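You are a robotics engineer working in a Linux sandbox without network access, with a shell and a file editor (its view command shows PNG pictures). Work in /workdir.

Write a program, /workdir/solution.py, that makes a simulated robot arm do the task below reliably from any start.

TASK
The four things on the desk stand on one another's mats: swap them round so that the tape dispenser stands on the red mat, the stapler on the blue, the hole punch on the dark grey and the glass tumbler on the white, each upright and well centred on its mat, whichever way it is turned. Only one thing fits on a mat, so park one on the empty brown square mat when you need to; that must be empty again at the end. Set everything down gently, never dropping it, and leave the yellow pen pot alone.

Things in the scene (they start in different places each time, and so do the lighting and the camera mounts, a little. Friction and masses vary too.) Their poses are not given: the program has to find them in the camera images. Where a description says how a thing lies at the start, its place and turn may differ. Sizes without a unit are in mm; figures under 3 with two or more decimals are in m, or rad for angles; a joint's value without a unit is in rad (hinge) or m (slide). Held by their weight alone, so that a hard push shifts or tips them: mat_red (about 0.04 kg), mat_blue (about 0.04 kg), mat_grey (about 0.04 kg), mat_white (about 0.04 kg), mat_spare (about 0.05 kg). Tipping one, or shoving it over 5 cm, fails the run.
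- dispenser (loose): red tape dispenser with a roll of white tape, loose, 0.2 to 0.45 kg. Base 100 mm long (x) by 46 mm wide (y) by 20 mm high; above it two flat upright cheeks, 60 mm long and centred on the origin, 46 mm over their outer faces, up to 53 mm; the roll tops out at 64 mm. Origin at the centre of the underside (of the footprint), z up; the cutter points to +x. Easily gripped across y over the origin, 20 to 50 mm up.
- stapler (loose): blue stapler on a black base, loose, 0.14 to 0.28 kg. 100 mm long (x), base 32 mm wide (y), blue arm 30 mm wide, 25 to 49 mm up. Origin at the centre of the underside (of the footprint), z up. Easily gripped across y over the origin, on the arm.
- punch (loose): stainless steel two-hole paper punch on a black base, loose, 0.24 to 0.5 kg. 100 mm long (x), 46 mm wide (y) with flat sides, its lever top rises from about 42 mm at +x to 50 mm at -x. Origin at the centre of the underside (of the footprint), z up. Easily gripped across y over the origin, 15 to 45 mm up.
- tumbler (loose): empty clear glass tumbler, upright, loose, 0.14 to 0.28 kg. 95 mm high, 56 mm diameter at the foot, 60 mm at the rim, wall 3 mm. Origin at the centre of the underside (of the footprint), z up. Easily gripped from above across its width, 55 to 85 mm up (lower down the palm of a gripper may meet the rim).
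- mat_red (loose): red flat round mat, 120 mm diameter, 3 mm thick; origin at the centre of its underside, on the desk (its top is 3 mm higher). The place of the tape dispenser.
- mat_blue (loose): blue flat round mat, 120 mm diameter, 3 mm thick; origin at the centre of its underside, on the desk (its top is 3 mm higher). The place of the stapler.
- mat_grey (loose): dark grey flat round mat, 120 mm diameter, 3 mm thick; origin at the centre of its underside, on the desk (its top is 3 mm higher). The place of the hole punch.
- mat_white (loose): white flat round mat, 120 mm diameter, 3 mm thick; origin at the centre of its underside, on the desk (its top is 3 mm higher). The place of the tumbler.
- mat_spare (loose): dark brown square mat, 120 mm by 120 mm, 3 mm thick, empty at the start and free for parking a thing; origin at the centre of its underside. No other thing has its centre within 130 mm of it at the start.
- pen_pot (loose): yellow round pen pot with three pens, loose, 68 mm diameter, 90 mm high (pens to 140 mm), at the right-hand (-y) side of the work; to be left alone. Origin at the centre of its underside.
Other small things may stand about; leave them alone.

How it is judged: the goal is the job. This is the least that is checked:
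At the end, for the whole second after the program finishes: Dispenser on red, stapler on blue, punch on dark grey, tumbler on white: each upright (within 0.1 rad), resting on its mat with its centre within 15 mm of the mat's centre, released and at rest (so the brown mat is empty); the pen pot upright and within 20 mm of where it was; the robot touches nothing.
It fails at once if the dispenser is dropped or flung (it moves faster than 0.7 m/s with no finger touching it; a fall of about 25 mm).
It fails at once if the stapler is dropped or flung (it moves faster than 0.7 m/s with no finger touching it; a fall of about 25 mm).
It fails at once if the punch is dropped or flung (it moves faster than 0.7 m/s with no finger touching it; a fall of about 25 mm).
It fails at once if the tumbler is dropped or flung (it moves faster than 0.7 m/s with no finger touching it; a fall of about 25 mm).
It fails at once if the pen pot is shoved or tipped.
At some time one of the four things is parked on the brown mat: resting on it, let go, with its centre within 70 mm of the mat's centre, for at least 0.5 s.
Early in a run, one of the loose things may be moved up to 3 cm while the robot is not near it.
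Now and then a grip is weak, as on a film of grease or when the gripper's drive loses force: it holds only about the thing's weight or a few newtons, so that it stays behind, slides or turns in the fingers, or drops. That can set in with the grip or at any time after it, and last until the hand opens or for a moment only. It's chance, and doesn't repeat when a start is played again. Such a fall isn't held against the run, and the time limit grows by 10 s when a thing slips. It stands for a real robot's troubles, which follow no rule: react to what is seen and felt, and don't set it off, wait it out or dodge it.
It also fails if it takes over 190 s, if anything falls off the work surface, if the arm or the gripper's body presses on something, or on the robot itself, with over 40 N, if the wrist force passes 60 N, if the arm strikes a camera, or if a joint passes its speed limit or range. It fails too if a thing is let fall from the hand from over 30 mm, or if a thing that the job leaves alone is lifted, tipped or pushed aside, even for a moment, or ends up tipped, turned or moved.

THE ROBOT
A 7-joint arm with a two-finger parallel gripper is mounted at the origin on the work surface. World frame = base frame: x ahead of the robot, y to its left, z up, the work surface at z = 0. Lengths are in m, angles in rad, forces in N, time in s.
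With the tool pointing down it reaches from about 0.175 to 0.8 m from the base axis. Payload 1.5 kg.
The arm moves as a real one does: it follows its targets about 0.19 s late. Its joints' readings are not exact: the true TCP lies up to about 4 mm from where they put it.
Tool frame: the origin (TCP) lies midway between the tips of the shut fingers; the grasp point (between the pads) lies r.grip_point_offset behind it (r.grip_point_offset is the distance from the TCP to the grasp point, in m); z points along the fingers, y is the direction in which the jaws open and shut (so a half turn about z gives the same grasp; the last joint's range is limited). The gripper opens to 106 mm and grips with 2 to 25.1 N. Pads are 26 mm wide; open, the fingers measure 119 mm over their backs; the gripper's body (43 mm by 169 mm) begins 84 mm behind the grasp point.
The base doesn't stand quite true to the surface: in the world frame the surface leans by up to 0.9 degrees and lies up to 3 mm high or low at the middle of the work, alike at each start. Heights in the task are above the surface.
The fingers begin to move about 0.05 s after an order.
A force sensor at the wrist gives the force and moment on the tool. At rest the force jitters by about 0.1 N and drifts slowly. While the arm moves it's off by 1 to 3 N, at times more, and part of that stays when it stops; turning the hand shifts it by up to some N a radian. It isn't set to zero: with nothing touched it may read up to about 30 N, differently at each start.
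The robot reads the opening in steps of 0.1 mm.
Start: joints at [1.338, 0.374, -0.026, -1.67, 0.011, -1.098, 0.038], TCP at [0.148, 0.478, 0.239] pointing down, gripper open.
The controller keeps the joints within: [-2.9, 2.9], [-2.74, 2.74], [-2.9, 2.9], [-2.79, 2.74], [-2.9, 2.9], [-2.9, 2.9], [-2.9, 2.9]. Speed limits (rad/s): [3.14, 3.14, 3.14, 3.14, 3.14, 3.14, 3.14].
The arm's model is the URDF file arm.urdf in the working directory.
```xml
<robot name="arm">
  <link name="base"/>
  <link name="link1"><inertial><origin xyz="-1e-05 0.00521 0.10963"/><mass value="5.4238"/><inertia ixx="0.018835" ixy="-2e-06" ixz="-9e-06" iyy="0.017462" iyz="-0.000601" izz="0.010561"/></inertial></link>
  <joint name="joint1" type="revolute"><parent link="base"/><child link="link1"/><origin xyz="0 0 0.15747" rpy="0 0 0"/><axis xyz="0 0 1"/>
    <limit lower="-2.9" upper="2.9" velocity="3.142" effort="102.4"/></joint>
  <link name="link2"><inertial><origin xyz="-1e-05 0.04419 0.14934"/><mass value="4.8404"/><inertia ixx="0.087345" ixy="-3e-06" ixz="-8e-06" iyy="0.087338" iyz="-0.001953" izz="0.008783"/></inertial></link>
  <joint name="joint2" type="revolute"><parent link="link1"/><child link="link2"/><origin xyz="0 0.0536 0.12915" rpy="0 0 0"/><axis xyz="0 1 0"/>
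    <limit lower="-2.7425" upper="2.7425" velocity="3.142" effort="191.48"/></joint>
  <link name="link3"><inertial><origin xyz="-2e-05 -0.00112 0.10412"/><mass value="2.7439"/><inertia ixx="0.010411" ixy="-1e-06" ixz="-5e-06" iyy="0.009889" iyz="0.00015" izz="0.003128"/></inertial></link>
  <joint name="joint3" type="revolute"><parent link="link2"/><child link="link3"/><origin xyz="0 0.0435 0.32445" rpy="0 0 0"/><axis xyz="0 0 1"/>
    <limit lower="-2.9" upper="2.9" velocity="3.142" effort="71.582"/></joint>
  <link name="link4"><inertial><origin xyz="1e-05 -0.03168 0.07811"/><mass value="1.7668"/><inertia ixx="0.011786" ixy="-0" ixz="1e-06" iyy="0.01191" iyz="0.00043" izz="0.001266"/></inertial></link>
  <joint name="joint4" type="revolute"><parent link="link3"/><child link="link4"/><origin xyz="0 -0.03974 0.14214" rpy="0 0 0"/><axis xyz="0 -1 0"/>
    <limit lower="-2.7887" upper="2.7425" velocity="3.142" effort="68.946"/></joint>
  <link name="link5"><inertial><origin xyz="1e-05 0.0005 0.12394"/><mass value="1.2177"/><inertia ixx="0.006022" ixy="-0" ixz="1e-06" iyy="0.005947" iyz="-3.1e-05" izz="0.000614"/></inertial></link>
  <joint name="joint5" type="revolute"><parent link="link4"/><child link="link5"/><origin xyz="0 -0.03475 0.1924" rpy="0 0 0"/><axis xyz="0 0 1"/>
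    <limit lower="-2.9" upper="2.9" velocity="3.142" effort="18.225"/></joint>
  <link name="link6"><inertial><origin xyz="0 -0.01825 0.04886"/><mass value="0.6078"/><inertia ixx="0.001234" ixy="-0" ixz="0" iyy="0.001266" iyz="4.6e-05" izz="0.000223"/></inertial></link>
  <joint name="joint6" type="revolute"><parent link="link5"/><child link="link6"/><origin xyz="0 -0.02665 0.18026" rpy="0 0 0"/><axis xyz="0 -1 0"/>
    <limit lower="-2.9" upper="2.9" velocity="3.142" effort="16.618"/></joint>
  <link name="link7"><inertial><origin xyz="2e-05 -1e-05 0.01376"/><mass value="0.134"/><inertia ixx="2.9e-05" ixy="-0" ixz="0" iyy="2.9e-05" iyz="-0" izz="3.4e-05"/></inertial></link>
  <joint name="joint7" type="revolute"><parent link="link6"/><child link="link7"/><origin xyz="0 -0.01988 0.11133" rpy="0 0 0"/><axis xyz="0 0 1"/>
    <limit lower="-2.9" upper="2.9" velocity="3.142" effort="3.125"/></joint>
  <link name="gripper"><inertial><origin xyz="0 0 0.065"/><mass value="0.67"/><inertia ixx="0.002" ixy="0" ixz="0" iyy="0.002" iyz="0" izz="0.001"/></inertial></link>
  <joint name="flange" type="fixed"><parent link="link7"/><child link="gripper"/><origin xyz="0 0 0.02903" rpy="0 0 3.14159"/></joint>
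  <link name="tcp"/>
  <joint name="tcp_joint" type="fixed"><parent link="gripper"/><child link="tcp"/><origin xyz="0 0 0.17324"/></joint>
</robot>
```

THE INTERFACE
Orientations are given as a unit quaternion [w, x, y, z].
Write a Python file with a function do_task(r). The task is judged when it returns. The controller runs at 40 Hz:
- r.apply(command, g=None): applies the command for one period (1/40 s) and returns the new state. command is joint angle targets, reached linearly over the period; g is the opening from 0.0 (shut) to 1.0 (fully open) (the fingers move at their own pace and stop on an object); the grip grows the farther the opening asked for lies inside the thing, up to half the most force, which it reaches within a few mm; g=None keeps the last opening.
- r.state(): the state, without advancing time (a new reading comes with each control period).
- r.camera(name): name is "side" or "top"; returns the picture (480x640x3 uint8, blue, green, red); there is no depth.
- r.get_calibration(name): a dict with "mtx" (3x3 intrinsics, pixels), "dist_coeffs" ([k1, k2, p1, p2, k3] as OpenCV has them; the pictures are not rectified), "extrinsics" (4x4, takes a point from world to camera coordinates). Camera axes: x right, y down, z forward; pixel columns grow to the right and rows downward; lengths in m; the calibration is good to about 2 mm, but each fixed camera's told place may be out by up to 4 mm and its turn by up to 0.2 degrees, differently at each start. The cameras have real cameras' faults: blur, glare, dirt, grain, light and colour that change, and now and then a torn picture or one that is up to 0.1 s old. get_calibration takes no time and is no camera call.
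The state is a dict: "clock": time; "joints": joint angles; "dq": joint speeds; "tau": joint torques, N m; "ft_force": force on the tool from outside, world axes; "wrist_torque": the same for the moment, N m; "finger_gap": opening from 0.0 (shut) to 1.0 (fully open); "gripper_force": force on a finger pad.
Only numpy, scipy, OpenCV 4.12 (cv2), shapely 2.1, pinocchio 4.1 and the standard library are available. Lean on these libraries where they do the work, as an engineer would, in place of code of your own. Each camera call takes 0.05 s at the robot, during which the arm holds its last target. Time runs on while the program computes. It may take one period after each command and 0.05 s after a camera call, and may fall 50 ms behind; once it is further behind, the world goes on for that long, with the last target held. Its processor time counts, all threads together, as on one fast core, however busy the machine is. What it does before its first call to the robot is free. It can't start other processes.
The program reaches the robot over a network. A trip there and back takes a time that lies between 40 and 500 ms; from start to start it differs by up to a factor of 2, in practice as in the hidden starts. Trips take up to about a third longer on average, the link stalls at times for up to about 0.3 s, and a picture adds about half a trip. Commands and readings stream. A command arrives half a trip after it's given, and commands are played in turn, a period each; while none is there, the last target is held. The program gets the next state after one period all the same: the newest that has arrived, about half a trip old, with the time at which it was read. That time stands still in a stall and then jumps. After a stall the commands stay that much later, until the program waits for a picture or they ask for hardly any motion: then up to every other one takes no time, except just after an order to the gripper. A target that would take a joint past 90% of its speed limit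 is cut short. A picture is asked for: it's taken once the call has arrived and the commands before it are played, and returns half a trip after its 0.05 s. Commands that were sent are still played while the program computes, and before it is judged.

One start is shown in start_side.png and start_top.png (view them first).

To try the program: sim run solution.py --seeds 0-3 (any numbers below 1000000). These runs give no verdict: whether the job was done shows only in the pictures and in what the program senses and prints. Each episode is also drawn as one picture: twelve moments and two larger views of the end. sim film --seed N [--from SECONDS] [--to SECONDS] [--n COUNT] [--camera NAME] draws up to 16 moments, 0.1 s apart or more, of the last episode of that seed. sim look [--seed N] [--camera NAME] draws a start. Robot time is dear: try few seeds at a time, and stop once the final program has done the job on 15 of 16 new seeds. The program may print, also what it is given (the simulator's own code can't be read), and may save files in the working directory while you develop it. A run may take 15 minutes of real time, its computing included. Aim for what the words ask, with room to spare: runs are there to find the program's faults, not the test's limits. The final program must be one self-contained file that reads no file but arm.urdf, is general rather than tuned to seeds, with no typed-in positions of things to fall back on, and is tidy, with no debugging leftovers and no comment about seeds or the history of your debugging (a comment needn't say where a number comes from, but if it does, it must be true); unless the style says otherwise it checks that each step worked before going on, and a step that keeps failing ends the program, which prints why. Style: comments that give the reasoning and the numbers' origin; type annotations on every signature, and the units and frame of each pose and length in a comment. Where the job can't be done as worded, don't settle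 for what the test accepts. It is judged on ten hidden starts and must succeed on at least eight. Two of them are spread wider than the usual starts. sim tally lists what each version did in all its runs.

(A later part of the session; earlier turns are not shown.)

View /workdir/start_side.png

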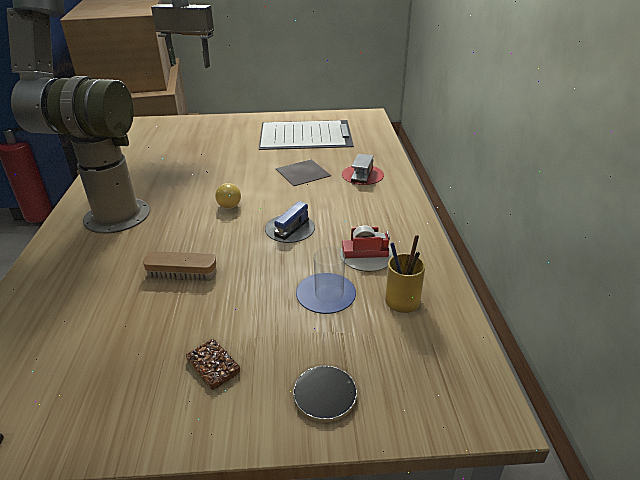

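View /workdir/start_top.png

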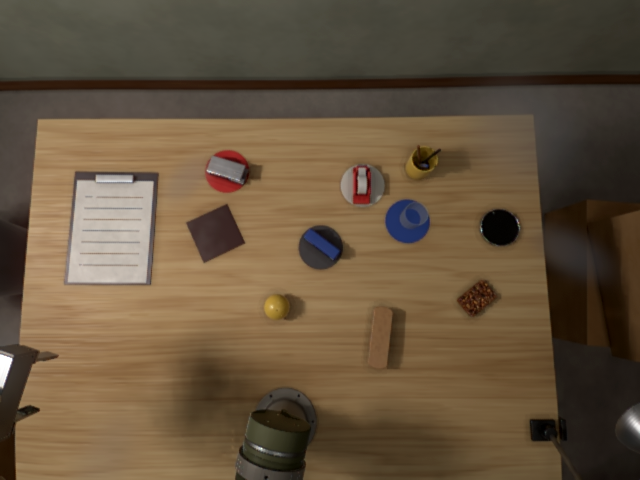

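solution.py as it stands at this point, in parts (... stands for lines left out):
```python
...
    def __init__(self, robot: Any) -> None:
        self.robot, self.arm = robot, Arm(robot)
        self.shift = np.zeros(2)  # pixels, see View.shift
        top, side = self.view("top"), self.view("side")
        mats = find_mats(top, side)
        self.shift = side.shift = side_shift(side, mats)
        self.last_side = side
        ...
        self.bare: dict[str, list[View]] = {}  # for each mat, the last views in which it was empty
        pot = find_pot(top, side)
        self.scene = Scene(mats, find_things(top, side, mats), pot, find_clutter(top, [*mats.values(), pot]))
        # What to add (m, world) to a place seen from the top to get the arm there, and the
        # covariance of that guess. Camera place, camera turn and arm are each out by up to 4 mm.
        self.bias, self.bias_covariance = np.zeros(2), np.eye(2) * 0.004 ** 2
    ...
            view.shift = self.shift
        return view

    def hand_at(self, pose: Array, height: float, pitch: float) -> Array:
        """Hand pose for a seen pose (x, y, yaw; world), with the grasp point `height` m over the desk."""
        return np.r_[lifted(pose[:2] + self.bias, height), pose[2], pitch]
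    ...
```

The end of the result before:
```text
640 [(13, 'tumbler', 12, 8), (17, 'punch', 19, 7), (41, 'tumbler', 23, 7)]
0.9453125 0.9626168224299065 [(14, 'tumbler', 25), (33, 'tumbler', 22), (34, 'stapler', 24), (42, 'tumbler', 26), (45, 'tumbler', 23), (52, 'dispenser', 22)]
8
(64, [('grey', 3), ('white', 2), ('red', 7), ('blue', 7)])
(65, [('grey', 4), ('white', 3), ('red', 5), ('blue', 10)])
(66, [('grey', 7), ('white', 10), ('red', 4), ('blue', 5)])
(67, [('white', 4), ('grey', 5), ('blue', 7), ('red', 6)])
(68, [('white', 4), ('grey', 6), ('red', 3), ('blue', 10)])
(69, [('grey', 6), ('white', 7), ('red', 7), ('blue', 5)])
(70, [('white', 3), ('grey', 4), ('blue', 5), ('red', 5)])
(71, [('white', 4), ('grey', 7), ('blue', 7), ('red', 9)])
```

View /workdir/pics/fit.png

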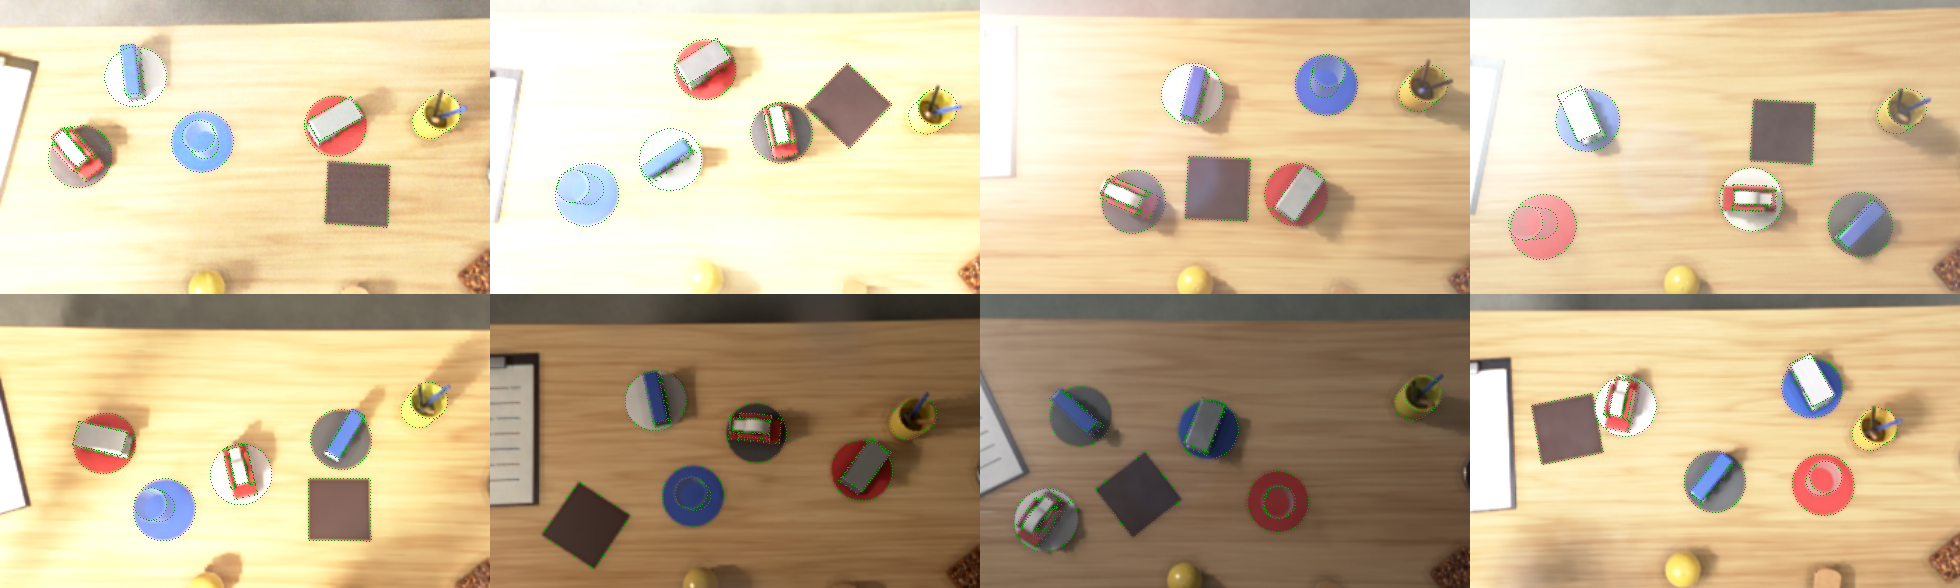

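```bash
cd /workdir; python3 - <<'E'
s=open('solution.py').read()
i=s.index('        top, side = self.view("top"), self.view("side")\n');j=s.index('        # What to add (m, world)')
s=s[:i]+'''        self.last_side: View | None = None  # the side view of the last look
        self.bare: dict[str, list[View]] = {}  # for each mat, the last views in which it was empty
        self.has_parked = False
        self.scene = self.survey()
'''+s[j:]
s=s.replace('''    def hand_at(''','''    def survey(self, tries: int = 4) -> Scene:
        """Find everything from scratch; the light changes, so new pictures are worth a try."""
        top, side = self.view("top"), self.view("side")
        try:
            mats = find_mats(top, side)
            self.shift = side.shift = side_shift(side, mats)
            pot = find_pot(top, side)
            return Scene(mats, find_things(top, side, mats), pot, find_clutter(top, [*mats.values(), pot]))
        except Failure:
            if tries == 1:
                raise
            return self.survey(tries - 1)

    def hand_at(''')
open('solution.py','w').write(s)
E
awk 'length>120{print FILENAME": "FNR": "length}' solution.py; wc -l solution.py; sed -n 1,420p solution.py
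```

```bash
cd /workdir; sed -n '420,$p' solution.py | head -c 29000
```

```text
solution.py: 788: 123
1128 solution.py
"""Swap four desk things round so that each stands on its own mat.

Seeing: outlines of the known shapes are matched to the edges in both cameras; colour says
which is which. Moving: each thing is gripped from above, carried low round the others, and
lowered until the wrist feels the mat. The scene is looked at anew after every move and the
next move is chosen from what is seen, which also deals with slips and with shifted things.

Units are m, rad, N and s. Places are (x, y) and poses (x, y, yaw) in the world (base) frame.
A "height" is measured from the desk under that place, a "z" in the world frame.
"""
from __future__ import annotations

from collections import Counter
from collections.abc import Callable, Iterable, Iterator
from copy import copy
from dataclasses import dataclass
from itertools import islice, product
from typing import Any

import cv2
import numpy as np
import pinocchio as pin
from scipy.interpolate import interp1d
from scipy.ndimage import maximum_filter
from scipy.optimize import linear_sum_assignment

Array = np.ndarray

# ---------------------------------------------------------------- the scene, from the task's text

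GOAL = {"dispenser": "red", "stapler": "blue", "punch": "grey", "tumbler": "white"}
SPARE = "brown"
MAT_RADIUS, MAT_TOP = 0.060, 0.003  # m; the square mat's half side is the same 60 mm


@dataclass(frozen=True)
class Kind:
    """Sizes of a thing in m, in its own frame (origin under its centre, x along, z up)."""
    length: float
    width: float
    height: float
    grip_width: float
    grip_height: float  # of the grasp point
    least_weight: float  # N
    tolerance: float  # from its mat's centre, as seen; the rest of the 15 mm is for errors in seeing


# The grips lie about 6 mm under the top of the ranges given: the less the fingers overlap a
# thing, the lower it can be carried (see Grasp.least_lift). Blue on blue is the hardest to see,
# so the stapler is not gripped again for a miss that may be no more than a poor fit.
KINDS = {
    "dispenser": Kind(0.100, 0.046, 0.064, 0.046, 0.044, 1.96, 0.007),
    "stapler": Kind(0.100, 0.032, 0.049, 0.030, 0.041, 1.37, 0.010),
    "punch": Kind(0.100, 0.046, 0.050, 0.046, 0.039, 2.35, 0.008),
    "tumbler": Kind(0.060, 0.060, 0.095, 0.059, 0.079, 1.37, 0.008),
}
# Blocks (x0, x1, y0, y1, z0, z1) that stand in for a thing in the pictures, own frame, typed in
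# mm. Outer sizes are the task's; the inner ones are estimated from enlarged pictures.
BLOCKS = {name: np.array(blocks) / 1000 for name, blocks in {
    "dispenser": [(-50, 50, -23, 23, 0, 20), (-30, 30, -23, -14, 20, 53), (-30, 30, 14, 23, 20, 53),
                  (-28, 41, -12, 12, 40, 55), (33, 48, -15, 15, 20, 42)],
    "stapler": [(-50, 50, -16, 16, 0, 9), (-48, 48, -14, 14, 30, 47)],
    "punch": [(-50, 50, -23, 23, 0, 11), (-47, 47, -23, 23, 43, 46)],
}.items()}
CUPS = {"tumbler": (0.028, 0.029, 0.095), "pot": (0.034, 0.034, 0.090)}  # foot, rim radius, height
PENS_RADIUS, PENS_HEIGHT = 0.047, 0.140  # m; how far the pens lean out is read off the pictures

# The desk leans alike at each start. Plane through five fingertip touches spread over the work:
# z at the base axis (m), then the slopes along x and y.
DESK_PLANE = (0.0087, -0.0175, 0.003)


class Failure(Exception):
    """The job can't go on; the message says why."""


def desk_z(place: Array) -> Array:
    """World z (m) of the desk under world places (..., 2 or more)."""
    return DESK_PLANE[0] + DESK_PLANE[1] * place[..., 0] + DESK_PLANE[2] * place[..., 1]


def lifted(place: Array, height: float | Array) -> Array:
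    """World points (..., 3) that lie `height` m above the desk at world places (..., 2 or more)."""
    return np.stack([place[..., 0], place[..., 1], desk_z(place) + height], axis=-1)


def turn(yaw: float) -> Array:
    """Rotation by `yaw` rad about z."""
    return pin.rpy.rpyToMatrix(0.0, 0.0, float(yaw))


def distance(a: Array, b: Array) -> float:
    """Distance (m) in the plane between two places, poses or points of one frame."""
    return float(np.hypot(a[0] - b[0], a[1] - b[1]))


def grid(*axes: Iterable[float]) -> Array:
    """All combinations of the given coordinates, one in each row."""
    return np.stack(np.meshgrid(*axes, indexing="ij"), axis=-1).reshape(-1, len(axes))


# ---------------------------------------------------------------- seeing

# Maps of the desk cover what the arm can reach in front of it: cell [i, j] lies at
# MAP_ORIGIN + CELL * (i, j), m, world frame.
CELL = 0.0025
MAP_ORIGIN, MAP_SHAPE = np.array([0.10, -0.65]), (300, 520)
MAP_PLACES = (MAP_ORIGIN + CELL * grid(*map(np.arange, MAP_SHAPE))).reshape(*MAP_SHAPE, 2)


def cells(places: Array) -> tuple[Array, Array]:
    """Map indices of world places (..., 2 or more); what lies off the map goes to its border."""
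    i, j = (np.clip((places[..., k] - MAP_ORIGIN[k]) / CELL + 0.5, 0, MAP_SHAPE[k] - 1).astype(int) for k in (0, 1))
    return i, j


def sample(image: Array, pixels: Array) -> Array:
    """Values of `image` at a 2-D array of (column, row) positions."""
    return cv2.remap(image, pixels.astype(np.float32), None, cv2.INTER_LINEAR,
                     borderMode=cv2.BORDER_REPLICATE)


def edge_field(image: Array) -> Array:
    """Edges of a colour image as strength * (cos, sin) of twice the angle of their normal.

    Doubling the angle makes an edge count alike whichever side is brighter. The strength grows
    only as the fourth root of the contrast, so that a faint but whole outline (glass, white on
    glare) beats a few strong edges that happen to line up.
    """
    smooth = cv2.GaussianBlur(image, (0, 0), 0.7)
    gx, gy = (cv2.Scharr(smooth, cv2.CV_32F, dx, 1 - dx, scale=1 / 32) for dx in (1, 0))
    xx, yy, xy = (cv2.transform(p, np.ones((1, 3))) for p in (gx * gx, gy * gy, gx * gy))
    grain = 4.0  # grey levels a pixel: weaker slopes are wood grain or noise
    scale = (xx + yy + grain ** 2) ** -0.875 / 30.0 ** 0.25  # 1 for a clear edge of 30 a pixel
    field = cv2.merge([(xx - yy) * scale, 2 * xy * scale])
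    # Taking off the neighbourhood's mean narrows the edges and mutes the wood's grain.
    return 2 * (field - 0.7 * cv2.GaussianBlur(field, (0, 0), 2.0))


class View:
    """A picture with its calibration."""

    def __init__(self, frames: list[Array], calibration: dict[str, Array]) -> None:
        # With three frames, the median takes out a torn one and much of the grain.
        stack = np.array(frames, np.float32)
        self.image = stack[0] if len(frames) < 3 else (stack.sum(0) - stack.max(0) - stack.min(0)) / (len(frames) - 2)
        self.edges = edge_field(self.image)
        self.calibration = calibration
        self.eye = np.linalg.inv(calibration["extrinsics"])[:3, 3]  # m, world frame
        self.shift = np.zeros(2)  # pixels; lines the side camera up with the top one

    def project(self, points: Array) -> Array:
        """Pixels (..., 2) of world points (..., 3). cv2.projectPoints is too slow for whole maps."""
        pose, matrix = self.calibration["extrinsics"], self.calibration["mtx"]
        k1, k2, p1, p2, k3 = np.ravel(self.calibration["dist_coeffs"])
        local = points @ pose[:3, :3].T + pose[:3, 3]
        x, y = local[..., 0] / local[..., 2], local[..., 1] / local[..., 2]
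        r2 = x * x + y * y
        gain = 1 + r2 * (k1 + r2 * (k2 + r2 * k3))
        bent = np.stack([x * gain + 2 * p1 * x * y + p2 * (r2 + 2 * x * x),
                         y * gain + 2 * p2 * x * y + p1 * (r2 + 2 * y * y)], axis=-1)
        return bent * np.diag(matrix)[:2] + matrix[:2, 2] + self.shift

    def without(self, earlier: View) -> View:
        """This view with only the edges that are new since an earlier one of the same camera."""
        view = copy(self)
        view.edges = self.edges - earlier.edges
        return view

    def colours(self, points: Array) -> Array:
        """Colours (n, 3; blue, green, red) at world points (n, 3)."""
        return sample(self.image, self.project(points)[None])[0]

    def track(self, points: Array, shifts: Array) -> Array:
        """Pixels (m, n, 2) of world points (n, 3) slid over the desk by each of the shifts (m, 2; m).

        Over some centimetres the projection is as good as linear, which makes a search cheap.
        """
        step = 0.001
        pixels, x, y = self.project(points + step * np.array([[0, 0, 0], [1, 0, DESK_PLANE[1]],
                                                              [0, 1, DESK_PLANE[2]]])[:, None])
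        slopes = np.array([x - pixels, y - pixels]).reshape(2, -1) / step
        return (shifts @ slopes + pixels.ravel()).reshape(len(shifts), -1, 2)

    def desk_map(self, height: float) -> Array:
        """The picture laid out as a desk map, true for what lies `height` m above the desk."""
        return sample(self.image, self.project(lifted(MAP_PLACES, height)))


def ring(radius: float, height: float, count: int = 48) -> tuple[Array, Array]:
    """Points (m) and tangents of a level circle round the origin."""
    angle = np.linspace(0, 2 * np.pi, count, endpoint=False)
    cos, sin, zero = np.cos(angle), np.sin(angle), np.zeros(count)
    return np.c_[radius * cos, radius * sin, zero + height], np.c_[-sin, cos, zero]


def line(start: Array, end: Array, spacing: float = 0.006) -> tuple[Array, Array]:
    """Points (m) and tangents along a straight edge, in the frame of its ends."""
    length = np.linalg.norm(end - start)
    count = round(length / spacing)
    share = (np.arange(count)[:, None] + 0.5) / max(count, 1)
    return start + share * (end - start), np.tile((end - start) / length, (count, 1))


def block_edges(blocks: Array) -> tuple[Array, Array]:
    """Points (m) and tangents along all edges of the blocks, in their frame."""
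    corners = [grid(*block.reshape(3, 2)) for block in blocks]
    # Low edges are often black on dark, so they get fewer points than those of the top.
    lines = [line(c[i], c[i | bit], 0.005 if c[i, 2] > 0.04 else 0.012)
             for c in corners for i in range(8) for bit in (1, 2, 4) if not i & bit]
    return np.vstack([p for p, _ in lines]), np.vstack([t for _, t in lines])


BLOCK_EDGES = {name: block_edges(blocks) for name, blocks in BLOCKS.items()}


def outline(name: str, eye: Array) -> tuple[Array, Array]:
    """Points (m) and tangents of the edges of a mat or thing that show from `eye`; own frame.

    A thing's origin is taken to lie at mat height; the 3 mm less on the bare desk hardly shows.
    """
    if name in BLOCKS:
        points, tangents = BLOCK_EDGES[name]
        # An edge point is hidden if its ray to the eye runs through a (slightly shrunk) block.
        faces = BLOCKS[name].reshape(1, -1, 3, 2) + np.array([0.0005, -0.0005])
        cuts = (faces - points[:, None, :, None]) / (eye - points)[:, None, :, None]
        enter, leave = cuts.min(-1).max(-1), cuts.max(-1).min(-1)
        shown = ~((enter < leave) & (leave > 0)).any(1)
        return points[shown], tangents[shown]
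    if name in CUPS:
        foot, rim, height = CUPS[name]
        toward = np.r_[eye[:2], 0] / np.linalg.norm(eye[:2])
        points, tangents = ring(foot, 0.0, 32)
        near = points @ toward > 0
        parts = [ring(rim, height, 32), (points[near], tangents[near])]
        # The two sides count for as long as they look from the eye.
        spacing = 0.005 * np.linalg.norm(eye) / np.linalg.norm(eye[:2])
        for side in (np.cross(toward, [0, 0, sign]) for sign in (1, -1)):
            parts.append(line(foot * side, rim * side + [0, 0, height], spacing))
    elif name == SPARE:
        corners = MAT_RADIUS * np.array([[1, 1, 0], [-1, 1, 0], [-1, -1, 0], [1, -1, 0]])
        parts = [line(corners[i - 1], corners[i]) for i in range(4)]
    else:
        parts = [ring(MAT_RADIUS, 0.0, 64)]
    return np.vstack([p for p, _ in parts]), np.vstack([t for _, t in parts])


def to_world(pose: Array, points: Array) -> Array:
    """World points of `points` (m) given in the frame of a mat or thing at `pose`."""
    return points @ turn(pose[2]).T + lifted(pose, MAT_TOP)


def edge_strengths(view: View, name: str, pose: Array, shifts: Array) -> Array:
    """Edge strength (about 1 if clear) along the outline, a row for each shift (n, 2; m, world)."""
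    rotation = turn(pose[2])
    points, tangents = outline(name, (view.eye - lifted(pose, MAT_TOP)) @ rotation)
    points = to_world(pose, points)
    along = view.project(points + 0.001 * tangents @ rotation.T) - view.project(points)
    angle = 2 * np.arctan2(along[:, 0], -along[:, 1])
    field = sample(view.edges, view.track(points, shifts))
    return field[..., 0] * np.cos(angle, dtype=np.float32) + field[..., 1] * np.sin(angle, dtype=np.float32)


def tints(colours: Array) -> dict[str, Array]:
    """How red, blue and yellow colours (..., 3) are: 0 for grey, near 1 for a pure tint.

    Wood is orange, so its green stands above its blue; taking that off leaves it no redness.
    """
    blue, green, red = np.moveaxis(colours / (colours.max(-1, keepdims=True) + 20.0), -1, 0)
    return {"red": red - green - np.maximum(green - blue, 0), "blue": blue - np.maximum(red, green),
            "yellow": green - blue - np.abs(red - green)}


def colour_scores(top: View, name: str, pose: Array, shifts: Array) -> Array:
    """How well (0 to 1) a thing's top has the right colours, for each shift (n, 2; m, world)."""
    def colours(xs: Iterable[float], ys: Iterable[float], height: float) -> Array:
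        return sample(top.image, top.track(to_world(pose, grid(xs, ys, [height])), shifts))

    def tinted(patch: Array, tint: str) -> Array:
        return np.clip((tints(patch)[tint] - 0.05) / 0.12, 0, 1).mean(1)

    def plain(patch: Array) -> Array:
        tint = tints(patch)
        return np.clip(2 - np.maximum(tint["red"], tint["blue"]) / 0.12, 0, 1).mean(1)

    along = np.linspace(-0.036, 0.036, 5)
    if name == "dispenser":
        return tinted(colours(along * 0.7, [-0.018, 0.018], 0.053), "red") * plain(colours(along * 0.4, [0.0], 0.06))
    if name == "stapler":
        return tinted(colours(along, [-0.007, 0.007], 0.049), "blue")
    if name == "punch":
        return plain(colours(along, [-0.015, 0.0, 0.015], 0.046)) ** 2
    return np.ones(len(shifts))


SURE_SCORE = 0.4  # a right fit usually scores 0.45 to 1, a wrong one up to about 0.4
FAINT_SCORE = 0.25  # below this a fit says nothing


@dataclass
class Sighting:
    """A pose (x, y, yaw; world frame) and how well the pictures bear it out."""
    pose: Array
    score: float


def has_yaw(name: str) -> bool:
    """Whether the outline changes when the mat or thing is turned."""
    return name in BLOCKS or name == SPARE


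def match(views: list[View], name: str, pose: Array, shifts: Array) -> Array:
    """Score by outline and colour, for each shift (n, 2; m, world) from `pose`.

    Of two views the second, the side one, counts half: there things hide one another.
    """
    edges = np.average([edge_strengths(view, name, pose, shifts).mean(1) for view in views], axis=0,
                       weights=[2, 1][:len(views)])
    return edges * (0.2 + 0.8 * colour_scores(views[0], name, pose, shifts))


def search(views: list[View], name: str, centre: Array, radius: float, yaws: Iterable[float]) -> list[Sighting]:
    """For each yaw, the best fit within `radius` m of the world place `centre`; best first."""
    steps = np.arange(-radius, radius + 1e-6, 0.003)
    shifts = grid(steps, steps)
    shifts = shifts[np.hypot(*shifts.T) <= radius]
    found = []
    for yaw in yaws:
        scores = match(views, name, np.r_[centre[:2], yaw], shifts)
        found.append(Sighting(np.r_[centre[:2] + shifts[scores.argmax()], yaw], float(scores.max())))
    return sorted(found, key=lambda sighting: -sighting.score)


def refine(views: list[View], name: str, pose: Array) -> Sighting:
    """The best fit close to `pose`, to 0.5 mm and 0.015 rad."""
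    steps = np.arange(-6, 7) * 0.0005
    shifts = grid(steps, steps)
    for yaw_step in (0.045, 0.015):
        yaws = pose[2] + yaw_step * np.array([-2, -1, 0, 1, 2] if has_yaw(name) else [0])
        scores = np.array([match(views, name, np.r_[pose[:2], yaw], shifts) for yaw in yaws])
        i, j = np.unravel_index(scores.argmax(), scores.shape)
        pose = np.r_[pose[:2] + shifts[j], yaws[i]]
    return Sighting(pose, float(scores.max()))


def map_scores(field: Array, points: Array, tangents: Array) -> Array:
    """Edge score of a flat outline (m, world axes) at each cell of a desk map's edge field."""
    half = int(np.abs(points[:, :2]).max() / CELL) + 2
    kernels = np.zeros((2, 2 * half + 1, 2 * half + 1), np.float32)
    rows, columns = np.round(points[:, :2] / CELL).astype(int).T + half
    angle = 2 * np.arctan2(-tangents[:, 1], tangents[:, 0])
    np.add.at(kernels, (slice(None), rows, columns), np.array([np.cos(angle), np.sin(angle)]) / len(points))
    return sum(cv2.filter2D(field[..., k], -1, kernels[k], borderType=cv2.BORDER_CONSTANT) for k in (0, 1))


def map_peaks(scores: Array, count: int) -> list[Sighting]:
    """The `count` highest peaks of a map of scores."""
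    peaks = np.argwhere(scores == maximum_filter(scores, size=21))
    peaks = peaks[np.argsort(-scores[tuple(peaks.T)])[:count]]
    return [Sighting(np.r_[MAP_PLACES[i, j], 0.0], float(scores[i, j])) for i, j in peaks]


def rim_score(view: View, pose: Array) -> float:
    """Edge strength along the weaker part of a round mat's rim at `pose`.

    Clutter can line up with a stretch of the rim, but only a mat with nearly all of it.
    """
    return float(np.percentile(edge_strengths(view, "red", pose, np.zeros((1, 2))), 40))


def mat_likeness(top: View, pose: Array) -> list[float]:
    """How much the band inside the rim at `pose` looks red, blue, grey and white."""
    band = top.colours(to_world(pose, ring(0.054, 0.0)[0]))
    desk = top.colours(to_world(pose, ring(0.070, 0.0)[0]))
    tint = tints(band)
    # Wood reflects little blue: in that channel white is brighter than the desk and grey darker.
    light = 0.2 * np.tanh(2 * np.log((np.median(band[:, 0]) + 10) / (np.median(desk[:, 0]) + 10)))
    return [np.median(tint["red"]), np.median(tint["blue"]), -light, light]


def find_mats(top: View, side: View) -> dict[str, Array]:
    """Poses of the five mats, from a search of the whole desk."""
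    field = 0.75 * edge_field(top.desk_map(MAT_TOP)) + 0.25 * edge_field(side.desk_map(MAT_TOP))
    points, tangents = outline(SPARE, top.eye)
    squares = [Sighting(peak.pose + [0, 0, yaw], peak.score) for yaw in np.arange(0, np.pi / 2, np.pi / 24)
               for peak in map_peaks(map_scores(field, points @ turn(yaw).T, tangents @ turn(yaw).T), 1)]
    square = refine([top], SPARE, max(squares, key=lambda peak: peak.score).pose)
    if square.score < 0.5:
        raise Failure("the brown mat is not to be seen")

    rims, smaller = (map_scores(field, *ring(radius, 0.0, 150)) for radius in (MAT_RADIUS, 0.053))
    # A slightly smaller round thing lies along half of a mat's rim, but fits the smaller ring better.
    too_small = maximum_filter(smaller, size=9) > rims
    discs = []
    for peak in map_peaks(rims, 20):
        pose = refine([top], "red", peak.pose).pose
        # Where glare hides a mat from above, the side camera may still show it.
        aside = refine([side], "red", search([side], "red", pose, 0.012, [0.0])[0].pose).pose
        score = rim_score(top, pose) + 0.5 * rim_score(side, aside)
        discs.append(Sighting(pose, score * (0.6 if too_small[cells(peak.pose)] else 1.0)))
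    poses = [square.pose]
    for disc in sorted(discs, key=lambda disc: -disc.score):
        if disc.score > 0.0 and all(distance(disc.pose, pose) > 1.8 * MAT_RADIUS for pose in poses):
            poses.append(disc.pose)
    if len(poses) < 5:
        raise Failure("fewer than four round mats are to be seen")
    _, order = linear_sum_assignment(np.transpose([mat_likeness(top, pose) for pose in poses[1:5]]), maximize=True)
    return {name: poses[1 + i] for name, i in zip(("red", "blue", "grey", "white"), order)} | {SPARE: square.pose}


def side_shift(side: View, mats: dict[str, Array]) -> Array:
    """Shift (pixels) that lays the side picture's mats where the top camera puts them."""
    shifts = []
    for name, pose in mats.items():
        seen = refine([side], name, search([side], name, pose, 0.021, [pose[2]])[0].pose).pose
        shifts.append(side.project(lifted(seen, MAT_TOP)) - side.project(lifted(pose, MAT_TOP)))
    return side.shift + np.median(shifts, axis=0)


def find_pot(top: View, side: View) -> Array:
```

```text
def find_pot(top: View, side: View) -> Array:
    """Pose of the pen pot: a rim of its size, on a body of its shape that is yellow."""
    _, radius, height = CUPS["pot"]
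    best = Sighting(np.zeros(3), 0.0)
    for peak in map_peaks(map_scores(edge_field(top.desk_map(height)), *ring(radius, 0.0, 90)), count=16):
        fit = refine([top, side], "pot", search([top, side], "pot", peak.pose, 0.009, [0.0])[0].pose)
        # The rim is a ring of yellow round a darker hollow, which tells the pot from a ball.
        wall = side.colours(to_world(fit.pose, grid([-0.015, 0.0, 0.015], [-radius], [0.02, 0.045, 0.07])))
        rim, hollow = (top.colours(to_world(fit.pose, ring(r, height)[0])) for r in (radius, 0.015))
        yellow = max(np.median(tints(patch)["yellow"]) for patch in (wall, rim))
        fit.score *= np.clip(yellow / 0.15, 0.3, 1) * (1.0 if np.median(hollow[:, 1]) < np.median(rim[:, 1]) else 0.3)
        best = max(best, fit, key=lambda sighting: sighting.score)
    if best.score < 0.15:
        raise Failure("the pen pot is not to be seen")
    return best.pose


def find_thing(views: list[View], name: str, centre: Array, radius: float) -> Sighting:
    """The best fit within `radius` m of the world place `centre`, however the thing is turned."""
    # The dispenser's ends differ; the stapler and the punch look alike when turned half round.
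    sweep = {"dispenser": 2 * np.pi, "stapler": np.pi, "punch": np.pi, SPARE: np.pi / 2}.get(name, 0.1)
    rough = search(views, name, centre, radius, np.arange(0, sweep, np.pi / 24))
    return max((refine(views, name, s.pose) for s in rough[:2]), key=lambda s: s.score)


def unevenness(top: View, pose: Array, half_sizes: tuple[float, float], height: float) -> float:
    """Spread of the brightness, as a share of its mean, over a level patch (m) on a thing at `pose`."""
    patch = grid(*(np.linspace(-half, half, 5) for half in half_sizes), [height])
    green = top.colours(to_world(pose, patch))[:, 1]
    return float(green.std() / (green.mean() + 20))


def punch_has_tipped(top: View, pose: Array) -> bool:
    """On its side the punch has much the same outline, but shows its works, not the plain lever."""
    return unevenness(top, pose, (0.036, 0.015), 0.046) > 0.17  # measured: under 0.1 upright, 0.25 tipped


def find_things(top: View, side: View, mats: dict[str, Array]) -> dict[str, Array]:
    """Poses of the four things, which at the start stand one on each round mat."""
    fits = [[find_thing([top, side], name, mats[mat], 0.039) for mat in GOAL.values()] for name in GOAL]
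    scores = np.array([[fit.score for fit in row] for row in fits])
    # The glass has no colour to go by, but shows the mat under it, so that its middle is even.
    glass = list(GOAL).index("tumbler")
    scores[glass] *= [np.clip(2 - unevenness(top, fit.pose, (0.011, 0.011), 0.05) / 0.15, 0.3, 1)
                      for fit in fits[glass]]
    _, order = linear_sum_assignment(scores, maximize=True)
    things = {}
    for name, row, j in zip(GOAL, fits, order):
        if row[j].score < FAINT_SCORE:
            raise Failure(f"the {name} is not to be seen on any mat")
        things[name] = row[j].pose
    return things


def find_clutter(top: View, known: Iterable[Array]) -> Array:
    """Map of where something other than bare wood shows, away from the known poses."""
    picture = cv2.GaussianBlur(top.desk_map(0.02), (0, 0), 1.5)
    coarse = cv2.resize(picture, None, fx=0.25, fy=0.25, interpolation=cv2.INTER_AREA).astype(np.uint8)
    wood = cv2.resize(cv2.medianBlur(coarse, 35), MAP_SHAPE[::-1])
    change = np.log((picture + 10) / (wood + 10.0))
    # A shadow changes the three channels alike and only so much; another material does not.
    odd = (np.ptp(change, axis=-1) > 0.3) | (change.mean(-1) < -0.9)
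    # Wooden things show by sharp edges only, as do the shadows next to the known things.
    sharp = np.hypot(*(cv2.Sobel(change.mean(-1), -1, d, 1 - d, scale=1 / 8) for d in (0, 1))) > 0.045
    apart = np.min([np.linalg.norm(MAP_PLACES - pose[:2], axis=-1) for pose in known], axis=0)
    return (odd & (apart > 0.09)) | (sharp & (apart > 0.14))


def follow(views: list[View], name: str, pose: Array, wary: bool = False) -> Sighting:
    """Find a mat or thing again that was, or was put, at `pose` and may have been shifted since.

    If `wary`, a fit farther off has to be clearly the better one to be believed. That is for
    what is unlikely to have moved, or has an outline so faint that chance may outdo it.
    """
    yaws = pose[2] + np.array([-0.1, 0.0, 0.1] if has_yaw(name) else [0.0])
    near = refine(views, name, search(views, name, pose, 0.012, yaws)[0].pose)
    far = find_thing(views, name, pose, 0.045)
    bar = max(1.25 * near.score, SURE_SCORE) if wary else 1.03 * near.score
    return far if far.score > bar else near


# ---------------------------------------------------------------- planning

# A hand pose is (x, y, z, yaw, pitch): the grasp point in the world frame (m), the turn about
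# the vertical and the lean about the jaws' axis (rad). With both 0 the fingers point down and
# the jaws shut along world y.
MAX_OPENING = 0.106  # m
HIGH_LIFTS = (0.075, 0.12, 0.165)  # m; they take a thing over the low things, the glass, the pens
TRAVEL_HEIGHT = 0.19  # m, of the empty hand's grasp point: the fingertips pass 38 mm over the pens
ON_MAT = 0.04  # m between centres up to which a thing counts as standing on a mat
CLUTTER_HEIGHT = 0.08  # m, assumed for the small things that stand about


@dataclass
class Scene:
    """What is known of the desk: poses (x, y, yaw; world frame) as the top camera gives them."""
    mats: dict[str, Array]
    things: dict[str, Array]
    pot: Array
    clutter: Array  # a desk map of flags


def block_points(x: float, y: float, zs: Iterable[float], spacing: float) -> Array:
    """Points (m) round a centred block of half sizes x and y, at each level in `zs`."""
    points = grid(*(np.linspace(-h, h, int(np.ceil(2 * h / spacing)) + 1) for h in (x, y)), zs)
    return points[(np.abs(points[:, 0]) == x) | (np.abs(points[:, 1]) == y)]


def hand_points(opening: float, pitch: float) -> Array:
    """Points (m) on the fingers and the body, from the grasp point, in world axes at yaw 0."""
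    # The task's sizes: pads 26 mm wide, fingers 6.5 mm thick, body 43 by 169 mm from 84 mm up.
    fingers = grid([-0.013, 0.013], np.array([-1, 1]) * (opening / 2 + 0.0065), [-0.012, 0.02, 0.05])
    body = block_points(0.0215, 0.0845, [0.084, 0.11] if pitch else [0.084], 0.025)
    # The wrist, about 80 mm across in the pictures, can only come low enough to matter if it leans.
    wrist = block_points(0.04, 0.04, [0.16, 0.2] if pitch else [], 0.04)
    return np.vstack([fingers, body, wrist]) @ pin.rpy.rpyToMatrix(0.0, float(pitch), 0.0).T


class Obstacles:
    """Tells how much room there is, sideways, round points over the desk."""

    LEVEL = 0.01  # m between the heights for which the room is worked out
    HEADROOM = 0.008  # m; at least this much lies between a point and what it counts as passing over

    def __init__(self, scene: Scene, but: str, clutter: bool) -> None:
        heights = np.float32(scene.clutter * CLUTTER_HEIGHT * clutter)
        for name, pose in scene.things.items():
            if name != but:
                kind = KINDS[name]
                local = np.abs((MAP_PLACES - pose[:2]) @ turn(pose[2])[:2, :2])
                inside = (np.hypot(local[..., 0], local[..., 1]) < kind.width / 2 if name in CUPS
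                          else (local[..., 0] < kind.length / 2) & (local[..., 1] < kind.width / 2))
                heights[inside] = MAT_TOP + kind.height
        # The pens may lean any way, so they count as a column as wide as they can reach.
        from_pot = np.linalg.norm(MAP_PLACES - scene.pot[:2], axis=-1)
        maps = []
        for level in np.arange(0, PENS_HEIGHT + self.LEVEL, self.LEVEL):
            room = cv2.distanceTransform(np.uint8(heights <= level), cv2.DIST_L2, cv2.DIST_MASK_5) * CELL
            if level < PENS_HEIGHT:
                room = np.minimum(room, from_pot - PENS_RADIUS)
            maps.append(np.minimum(room, 1.0))
        self.maps = np.array(maps, np.float32)

    def room(self, points: Array, poses: Array) -> Array:
        """Least room (m) round a rigid set of points, for each pose (..., 3 or more; x, y, yaw).

        The points (n, 3; m) are x and y in the pose's frame, and the height over the desk.
        """
        x, y, yaw = (poses[..., k, None].astype(np.float32) for k in range(3))
        px, py = points[:, :2].T.astype(np.float32)
        cos, sin = np.cos(yaw), np.sin(yaw)
        places = np.stack([x + cos * px - sin * py, y + sin * px + cos * py], axis=-1)
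        levels = np.clip((points[:, 2] - self.HEADROOM) / self.LEVEL, 0, len(self.maps) - 1).astype(int)
        return self.maps[levels, *cells(places)].min(-1)


@dataclass(frozen=True)
class Grasp:
    """How a thing is taken hold of."""
    pose: Array  # x, y (m), yaw of the hand (rad); world frame
    pitch: float  # rad
    opening: float  # m, of the jaws on the way down

    def least_lift(self, kind: Kind) -> float:
        """The lift (m) that puts the fingertips 8 mm above where the thing's top was.

        Carried so, a thing that slides out leaves the fingers before it lands, so that it is
        neither dragged along nor swept over, and it falls as little as can be.
        """
        tips = kind.grip_height + hand_points(self.opening, self.pitch)[:, 2].min()
        return kind.height - tips + 0.008


def grasp_choices(scene: Scene, name: str) -> list[Grasp]:
    """Ways to grip a thing that leave the hand room, one for each turn and lean, the best first."""
    kind, pose = KINDS[name], scene.things[name]
    obstacles = Obstacles(scene, but=name, clutter=False)
    bearing = np.arctan2(pose[1], pose[0])
    # Of the two yaws that give the same grip, take the one nearer the last joint's middle.
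    offsets = np.arange(-6, 6) * np.pi / 12 if name in CUPS else [(pose[2] - bearing + np.pi / 2) % np.pi - np.pi / 2]
    rated = []
    # A leaning hand keeps its pads flat on the thing, but moves its body aside, as from the pens.
    pitches = [0.0] if name in CUPS else [0.0, 0.3, -0.3, 0.5, -0.5, 0.7, -0.7, 0.9, -0.9]
    for offset, pitch, play in product(offsets, pitches, [0.030, 0.022, 0.016, 0.011]):
        grasp = Grasp(np.r_[pose[:2], bearing + offset], pitch, min(kind.grip_width + 2 * play, MAX_OPENING))
        room = obstacles.room(hand_points(grasp.opening, pitch) + [0, 0, MAT_TOP + kind.grip_height], grasp.pose)
        # Camera and arm together are out by up to about 12 mm: room up to that counts most.
        least = min(room, play)
        merit = min(least, 0.012) + 0.1 * least - 0.005 * abs(pitch) - 0.0005 * abs(offset)
        if room > 0.002:
            rated.append((merit, grasp))
    best: dict[tuple[float, float], Grasp] = {}
    for _, grasp in sorted(rated, key=lambda pair: -pair[0]):
        best.setdefault((grasp.pose[2], grasp.pitch), grasp)
    return list(best.values())


@dataclass(frozen=True)
class Route:
    """A way to carry a thing."""
    poses: Array  # (n, 3): x, y (m), yaw of the hand (rad); world frame
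    lift: float  # m, of the thing's underside over the mats
    opening: float  # m, of the jaws when they let go


def route_choices(scene: Scene, name: str, grasp: Grasp, goal: Array) -> Iterator[Route]:
    """Smooth ways to the world place `goal`: round the other things if possible, else over them."""
    kind, start = KINDS[name], grasp.pose
    known, everything = (Obstacles(scene, but=name, clutter=flag) for flag in (False, True))
    thing = (ring(kind.width / 2, 0.0, 12)[0] if name in CUPS
             else block_points(kind.length / 2, kind.width / 2, [0.0], 0.025)) + [0, 0, MAT_TOP]

    def with_hand(opening: float) -> Array:
        return np.vstack([thing, hand_points(opening, grasp.pitch) + [0, 0, MAT_TOP + kind.grip_height]])

    # The thing may end up turned any way: choose for room, and then for little turning, which
    # lets the camera's error at the two ends cancel.
    opening = kind.grip_width + 0.024
    yaws = start[2] + np.arange(-9, 10) * np.pi / 18
    yaws = yaws[np.abs(yaws - np.arctan2(goal[1], goal[0])) < 2.5]
    room = known.room(with_hand(opening), grid(goal[:1], goal[1:2], yaws))
    if room.max() < 0.002:
        return
    end_costs = 30 * (0.035 - np.minimum(room, 0.035)) + 0.1 * np.abs(yaws - start[2])
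    ends = np.argsort(end_costs)[:8]
    ends = ends[room[ends] >= min(0.015, room.max() - 0.003)]

    # Candidates are cubic Bezier curves in (x, y, yaw): the straight one, and ever more bent ones.
    count, rng = 1200, np.random.default_rng(0)
    chosen = ends[np.arange(count) % len(ends)]
    last = np.c_[np.tile(goal[:2], (count, 1)), yaws[chosen]]
    controls = start + (last - start)[:, None] * np.linspace(0, 1, 4)[:, None]
    spread = (np.arange(count) // len(ends) * len(ends) / count)[:, None, None] ** 0.5
    controls[:, 1:3] += spread * rng.normal(size=(count, 2, 3)) * [0.17, 0.17, 0.7]
    share = np.linspace(0, 1, 41)[:, None]
    curves = (np.array([1, 3, 3, 1]) * share ** np.arange(4) * (1 - share) ** np.arange(3, -1, -1)) @ controls
    steps = np.diff(curves, axis=1)
    costs = np.linalg.norm(steps * [1, 1, 0.08], axis=-1).sum(1) + end_costs[chosen]
    reach = np.hypot(curves[..., 0], curves[..., 1])
    # Keep within reach, and near the mats: wooden clutter farther off may have gone unseen.
    nearest = min(start[0], *(mat[0] for mat in scene.mats.values()))
    allowed = ((curves[..., 0].min(1) > nearest - 0.05)
               & (reach.max(1) < max(0.76, reach[0, 0], reach[0, -1]) + 0.005))
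    curves, costs = curves[allowed], costs[allowed]

    along = np.pad(np.linalg.norm(np.diff(curves[..., :2], axis=1), axis=-1).cumsum(1), [(0, 0), (1, 0)])
    carried = with_hand(kind.grip_width)
    for lift in (grasp.least_lift(kind), *HIGH_LIFTS):
        points = carried + [0, 0, lift]
        room = everything.room(points, curves)
        # Ask for 16 mm of room; where an end has less, for more and more on the way from it.
        needed = np.minimum(room[:, :1] + 0.15 * along, room[:, -1:] + 0.15 * (along[:, -1:] - along)) - 0.003
        enough = (room >= np.minimum(needed, 0.016)).all(1)
        rated = costs + 25 * (0.03 - np.minimum(room, 0.03)).mean(1) + 10 * (0.03 - np.minimum(room.min(1), 0.03))
        for index in [i for i in np.argsort(rated) if enough[i]][:8]:
            yield Route(curves[index], lift, opening)


def useful_moves(scene: Scene, waiting: list[str], has_parked: bool) -> list[tuple[str, str]]:
    """The moves (thing, mat) that get on with the things in `waiting`, the most pressing first."""
    def gap(name: str, mat: str) -> float:
        return distance(scene.things[name], scene.mats[mat])

    def free(mat: str, name: str) -> bool:
        """Whether no other thing stands on the mat or reaches far over it."""
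        return all(gap(other, mat) > 0.08 for other in GOAL if other != name)

    def on_a_mat(name: str) -> bool:
        return min(gap(name, mat) for mat in scene.mats) <= ON_MAT

    waiting = sorted(waiting, key=lambda name: gap(name, SPARE))
    away = [name for name in waiting if gap(name, GOAL[name]) > ON_MAT]
    # Every mat starts out taken, so the swap opens with parking; that is seen through even if the
    # thing slips out on the way and leaves a mat free by chance.
    home = [(name, GOAL[name]) for name in away if has_parked and free(GOAL[name], name)]
    park = [(name, SPARE) for name in away if gap(name, SPARE) > ON_MAT and free(SPARE, name)]
    centre = [(name, GOAL[name]) for name in waiting if name not in away]
    # What has slipped out and stands between the mats is in the others' way, so it goes first.
    return sorted(home + park + centre, key=lambda move: on_a_mat(move[0]))


# ---------------------------------------------------------------- moving

PERIOD = 1 / 40  # s
JOINT_SPEED = 1.6  # rad/s, half the limit
TOUCH_FORCE = 1.2  # N; at a crawl the force reading wanders by about 0.3 N
BUMP_FORCE = 7.0  # N; well over the 1 to 3 N by which the reading is off while the arm moves


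class Arm:
    """The robot, commanded by hand poses."""

    def __init__(self, robot: Any) -> None:
        self.robot = robot
        self.model = pin.buildModelFromUrdf("arm.urdf")
        self.data = self.model.createData()
        self.tcp = self.model.getFrameId("tcp")
        self.state = robot.state()
        self.joints = np.array(self.state["joints"])  # rad, as last commanded
        self.pose = self.hand_pose(self.joints)  # hand pose, as last commanded

    @property
    def gap(self) -> float:
        """Opening of the jaws, m."""
        return self.state["finger_gap"] * MAX_OPENING

    @property
    def force(self) -> Array:
        """Force on the tool (N, world axes), with the sensor's unknown offset."""
        return np.array(self.state["ft_force"])

    def hand_pose(self, joints: Array) -> Array:
        """Hand pose for joint angles (rad)."""
        pin.framesForwardKinematics(self.model, self.data, np.asarray(joints))
        frame = self.data.oMf[self.tcp]
        _, pitch, yaw = pin.rpy.matrixToRpy(frame.rotation @ np.diag([1.0, -1.0, -1.0]))
        return np.r_[frame.act(np.array([0, 0, -self.robot.grip_point_offset])), yaw, pitch]

    def solve(self, pose: Array, joints: Array) -> Array | None:
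        """Joint angles (rad) near `joints` for a hand pose; None if it is out of reach."""
        rotation = pin.rpy.rpyToMatrix(np.pi, pose[4], pose[3])
        tip = pose[:3] + self.robot.grip_point_offset * rotation[:, 2]
        # Joint 3 is spare. Using it little, and easing it back, keeps the elbow up and in plane.
        weights = np.array([1, 1, 0.05, 1, 1, 1, 1])
        joints = joints * [1, 1, 0.97, 1, 1, 1, 1]
        for _ in range(30):
            jacobian = pin.computeFrameJacobian(self.model, self.data, joints, self.tcp, pin.LOCAL_WORLD_ALIGNED)
            frame = pin.updateFramePlacement(self.model, self.data, self.tcp)
            error = np.r_[tip - frame.translation, pin.log3(rotation @ frame.rotation.T)]
            if np.abs(error).max() < 1e-5:
                within = np.all(np.abs(joints) < self.model.upperPositionLimit - 0.08)
                return joints if within and joints[3] < -0.2 else None  # not with a straight elbow
            weighted = jacobian * weights
            joints = joints + weighted.T @ np.linalg.solve(weighted @ jacobian.T + 1e-5 * np.eye(6), error)
        return None

    def plan(self, poses: Iterable[Array], start: tuple[Array, Array] | None = None) -> Array | None:
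        """A path through the hand poses, from the present or a given (pose, joints); None if out of reach."""
        pose, joints = start or (self.pose, self.joints)
        path = [np.r_[pose, joints]]
        for goal in poses:
            count = int(np.abs((goal - pose) / [0.01, 0.01, 0.01, 0.05, 0.05]).max()) + 1
            for between in np.linspace(pose, goal, count + 1)[1:]:
                solved = self.solve(between, joints)
                if solved is None or np.abs(solved - joints).max() > 0.35:  # a jump: singular wrist
                    return None
                joints = solved
                path.append(np.r_[between, joints])
            pose = goal
        return np.array(path)

    def step(self, opening: float | None = None) -> None:
        """Hold the joint targets for a period; an `opening` (m) is a new order to the jaws."""
        self.state = self.robot.apply(self.joints, None if opening is None else opening / MAX_OPENING)

    def go(self, poses: Iterable[Array], speed: float, stop: Callable[[], bool] = lambda: False) -> bool:
        """Move through hand poses at up to `speed` m/s; False if `stop` cut the move short."""
        path = self.plan(poses)
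        if path is None:
            raise Failure("a move is out of the arm's reach")
        steps = np.diff(path, axis=0)
        # Each stretch's time at full speed, which the hand's travel, its turn or a joint sets.
        times = np.max([np.linalg.norm(steps[:, :3], axis=1) / speed, np.abs(steps[:, 3]) / (5 * speed),
                        np.abs(steps[:, 5:]).max(1) / JOINT_SPEED], axis=0)
        clock = np.r_[0, np.cumsum(times + 1e-9)]
        # Averaging an even progress over a window ramps the speed up and down softly.
        window = np.hanning(int(12 + 20 * speed))
        progress = np.pad(np.r_[np.arange(0, clock[-1], PERIOD), clock[-1]], len(window) - 2, mode="edge")
        for row in interp1d(clock, path, axis=0)(np.convolve(progress, window / window.sum(), "valid").clip(0, clock[-1])):
            self.pose, self.joints = row[:5], row[5:]
            self.step()
            if stop():
                return False
        return True

    def at_z(self, z: float) -> Array:
        """The commanded hand pose, moved to world `z` (m)."""
        return np.r_[self.pose[:2], z, self.pose[3:]]

    def go_back_to_reading(self) -> None:
        """Take back the part of the commanded way down that the arm has not yet been seen to go."""
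        pose = self.at_z(max(self.pose[2], self.hand_pose(self.state["joints"])[2]))
        joints = self.solve(pose, self.joints)
        if joints is not None:
            for self.joints in np.linspace(self.joints, joints, 2 + int((pose[2] - self.pose[2]) / 0.005))[1:]:
                self.step()
            self.pose = pose

    def settle(self, tolerance: float = 0.004) -> None:
        """Wait until the readings show every joint within `tolerance` rad of its target."""
        for _ in range(60):
            if np.abs(self.state["joints"] - self.joints).max() < tolerance:
                return
            self.step()

    def mean_force(self) -> Array:
        """The force (N, world axes) averaged over 0.2 s of standing still."""
        readings = []
        for _ in range(8):
            self.step()
            readings.append(self.force)
        return np.mean(readings, axis=0)

    def set_jaws(self, opening: float) -> None:
        """Order an opening (m) and wait until the fingers have moved and come to rest."""
        gaps = [self.gap]
        for _ in range(70):
            self.step(opening)
            gaps.append(self.gap)
            # A stalled link repeats its last reading, so a steady gap alone is no sign of rest.
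            gripping = opening < self.gap and self.state["gripper_force"] > 2.0
            answered = gripping or abs(self.gap - opening) < 0.002
            if answered and len(gaps) > 6 and np.ptp(gaps[-6:]) < 0.0004:
                return


# ---------------------------------------------------------------- the job

LAST_TOLERANCE = 0.012  # m, once centring has been tried again or time is short
ATTEMPTS = 5  # at the same move, before giving up
TIME_LIMIT = 190.0  # s
MOVE_TIME = 24.0  # s, what a move with its look takes at most, as a rule


@dataclass(frozen=True)
class Move:
    """The plan for taking one thing to one mat."""
    name: str
    mat: str
    grasp: Grasp
    route: Route


def rest_pose(pose: Array) -> Array:
    """The hand pose near `pose` that is drawn in so far that both cameras see all the mats."""
    bearing = np.clip(np.arctan2(pose[1], pose[0]), -0.3, 0.3)
    return np.r_[lifted(0.24 * turn(bearing)[:2, 0], TRAVEL_HEIGHT), bearing, 0.0]


class Job:
    """Looks, chooses a move, makes it, and looks again, until all stands on its mat."""

    def __init__(self, robot: Any) -> None:
        self.robot, self.arm = robot, Arm(robot)
        self.shift = np.zeros(2)  # pixels, see View.shift
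        self.last_side: View | None = None  # the side view of the last look
        self.bare: dict[str, list[View]] = {}  # for each mat, the last views in which it was empty
        self.has_parked = False
        self.scene = self.survey()
        # What to add (m, world) to a place seen from the top to get the arm there, and the
        # covariance of that guess. Camera place, camera turn and arm are each out by up to 4 mm.
        self.bias, self.bias_covariance = np.zeros(2), np.eye(2) * 0.004 ** 2

    def view(self, camera: str, frames: int = 3) -> View:
        """A new picture from the "top" or "side" camera."""
        view = View([self.robot.camera(camera) for _ in range(frames)], self.robot.get_calibration(camera))
        if camera == "side":
            view.shift = self.shift
        return view

    def survey(self, tries: int = 4) -> Scene:
        """Find everything from scratch; the light changes, so new pictures are worth a try."""
        top, side = self.view("top"), self.view("side")
        try:
            mats = find_mats(top, side)
            self.shift = side.shift = side_shift(side, mats)
            pot = find_pot(top, side)
            return Scene(mats, find_things(top, side, mats), pot, find_clutter(top, [*mats.values(), pot]))
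        except Failure:
            if tries == 1:
                raise
            return self.survey(tries - 1)

    def hand_at(self, pose: Array, height: float, pitch: float) -> Array:
        """Hand pose for a seen pose (x, y, yaw; world), with the grasp point `height` m over the desk."""
        return np.r_[lifted(pose[:2] + self.bias, height), pose[2], pitch]

    def withdraw(self) -> None:
        """Lift the empty hand and draw it in towards the base, out of both cameras' way."""
        arm = self.arm
        arm.go([arm.at_z(desk_z(arm.pose) + TRAVEL_HEIGHT)], 0.25)
        arm.go([rest_pose(arm.pose)], 0.5)
        arm.settle(0.05)

    def look(self, handled: str | None = None, dropped: bool = False) -> bool:
        """Bring the scene up to date; returns whether the thing just `handled` was seen upright."""
        self.withdraw()
        views, scene = [self.view("top"), self.view("side")], self.scene
        scene.pot = follow(views, "pot", scene.pot, wary=True).pose
        for mat, pose in scene.mats.items():
            seen = follow(views, mat, pose, wary=True)
            if seen.score > SURE_SCORE:
                scene.mats[mat] = seen.pose
        found = False
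        for name, pose in scene.things.items():
            lost = dropped and name == handled
            # A faint outline is drawn to the mat's rim, unless the empty mat's edges are taken off.
            bare = next((self.bare[mat] for mat in self.bare if distance(pose, scene.mats[mat]) < ON_MAT), None)
            used = [view.without(before) for view, before in zip(views, bare)] if bare else views
            at_home = self.miss(name) < ON_MAT
            seen = find_thing(used, name, pose, 0.075) if lost else follow(used, name, pose, wary=at_home)
            # If glare hides a thing, it is taken to be where it was last known.
            if seen.score < FAINT_SCORE or (lost and name == "punch" and punch_has_tipped(views[0], seen.pose)):
                continue
            found |= name == handled
            # What is done is not undone for the jitter of a fit.
            done = name != handled and self.miss(name) <= KINDS[name].tolerance
            if not done or distance(seen.pose, pose) > LAST_TOLERANCE:
                scene.things[name] = seen.pose
        for mat, pose in scene.mats.items():
            nearest = min(distance(pose, thing) for thing in scene.things.values())
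            self.has_parked |= mat == SPARE and nearest <= ON_MAT
            if nearest > 0.09:
                self.bare[mat] = views
        self.last_side = views[1]
        return found

    def plan_move(self, name: str, mat: str) -> Iterator[Move]:
        """For each good grasp, the best route to the mat that the arm can follow all the way."""
        low = MAT_TOP + KINDS[name].grip_height
        for grasp in grasp_choices(self.scene, name):
            fetch = self.arm.plan([self.hand_at(grasp.pose, height, grasp.pitch) for height in (TRAVEL_HEIGHT, low)])
            if fetch is None:
                continue
            for route in route_choices(self.scene, name, grasp, self.scene.mats[mat]):
                way = [self.hand_at(pose, low + route.lift, grasp.pitch) for pose in route.poses]
                way += [self.hand_at(route.poses[-1], height, grasp.pitch) for height in (low - 0.01, TRAVEL_HEIGHT)]
                if self.arm.plan([*way, rest_pose(way[-1])], (fetch[-1, :5], fetch[-1, 5:])) is not None:
                    yield Move(name, mat, grasp, route)
                    break

    def choose(self, waiting: list[str]) -> Move:
        """The most pressing move that can be made, carried as low as it can be."""
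        for name, mat in useful_moves(self.scene, waiting, self.has_parked):
            moves = []
            for move in islice(self.plan_move(name, mat), 2):
                moves.append(move)
                if move.route.lift <= HIGH_LIFTS[0]:
                    break
            if moves:
```

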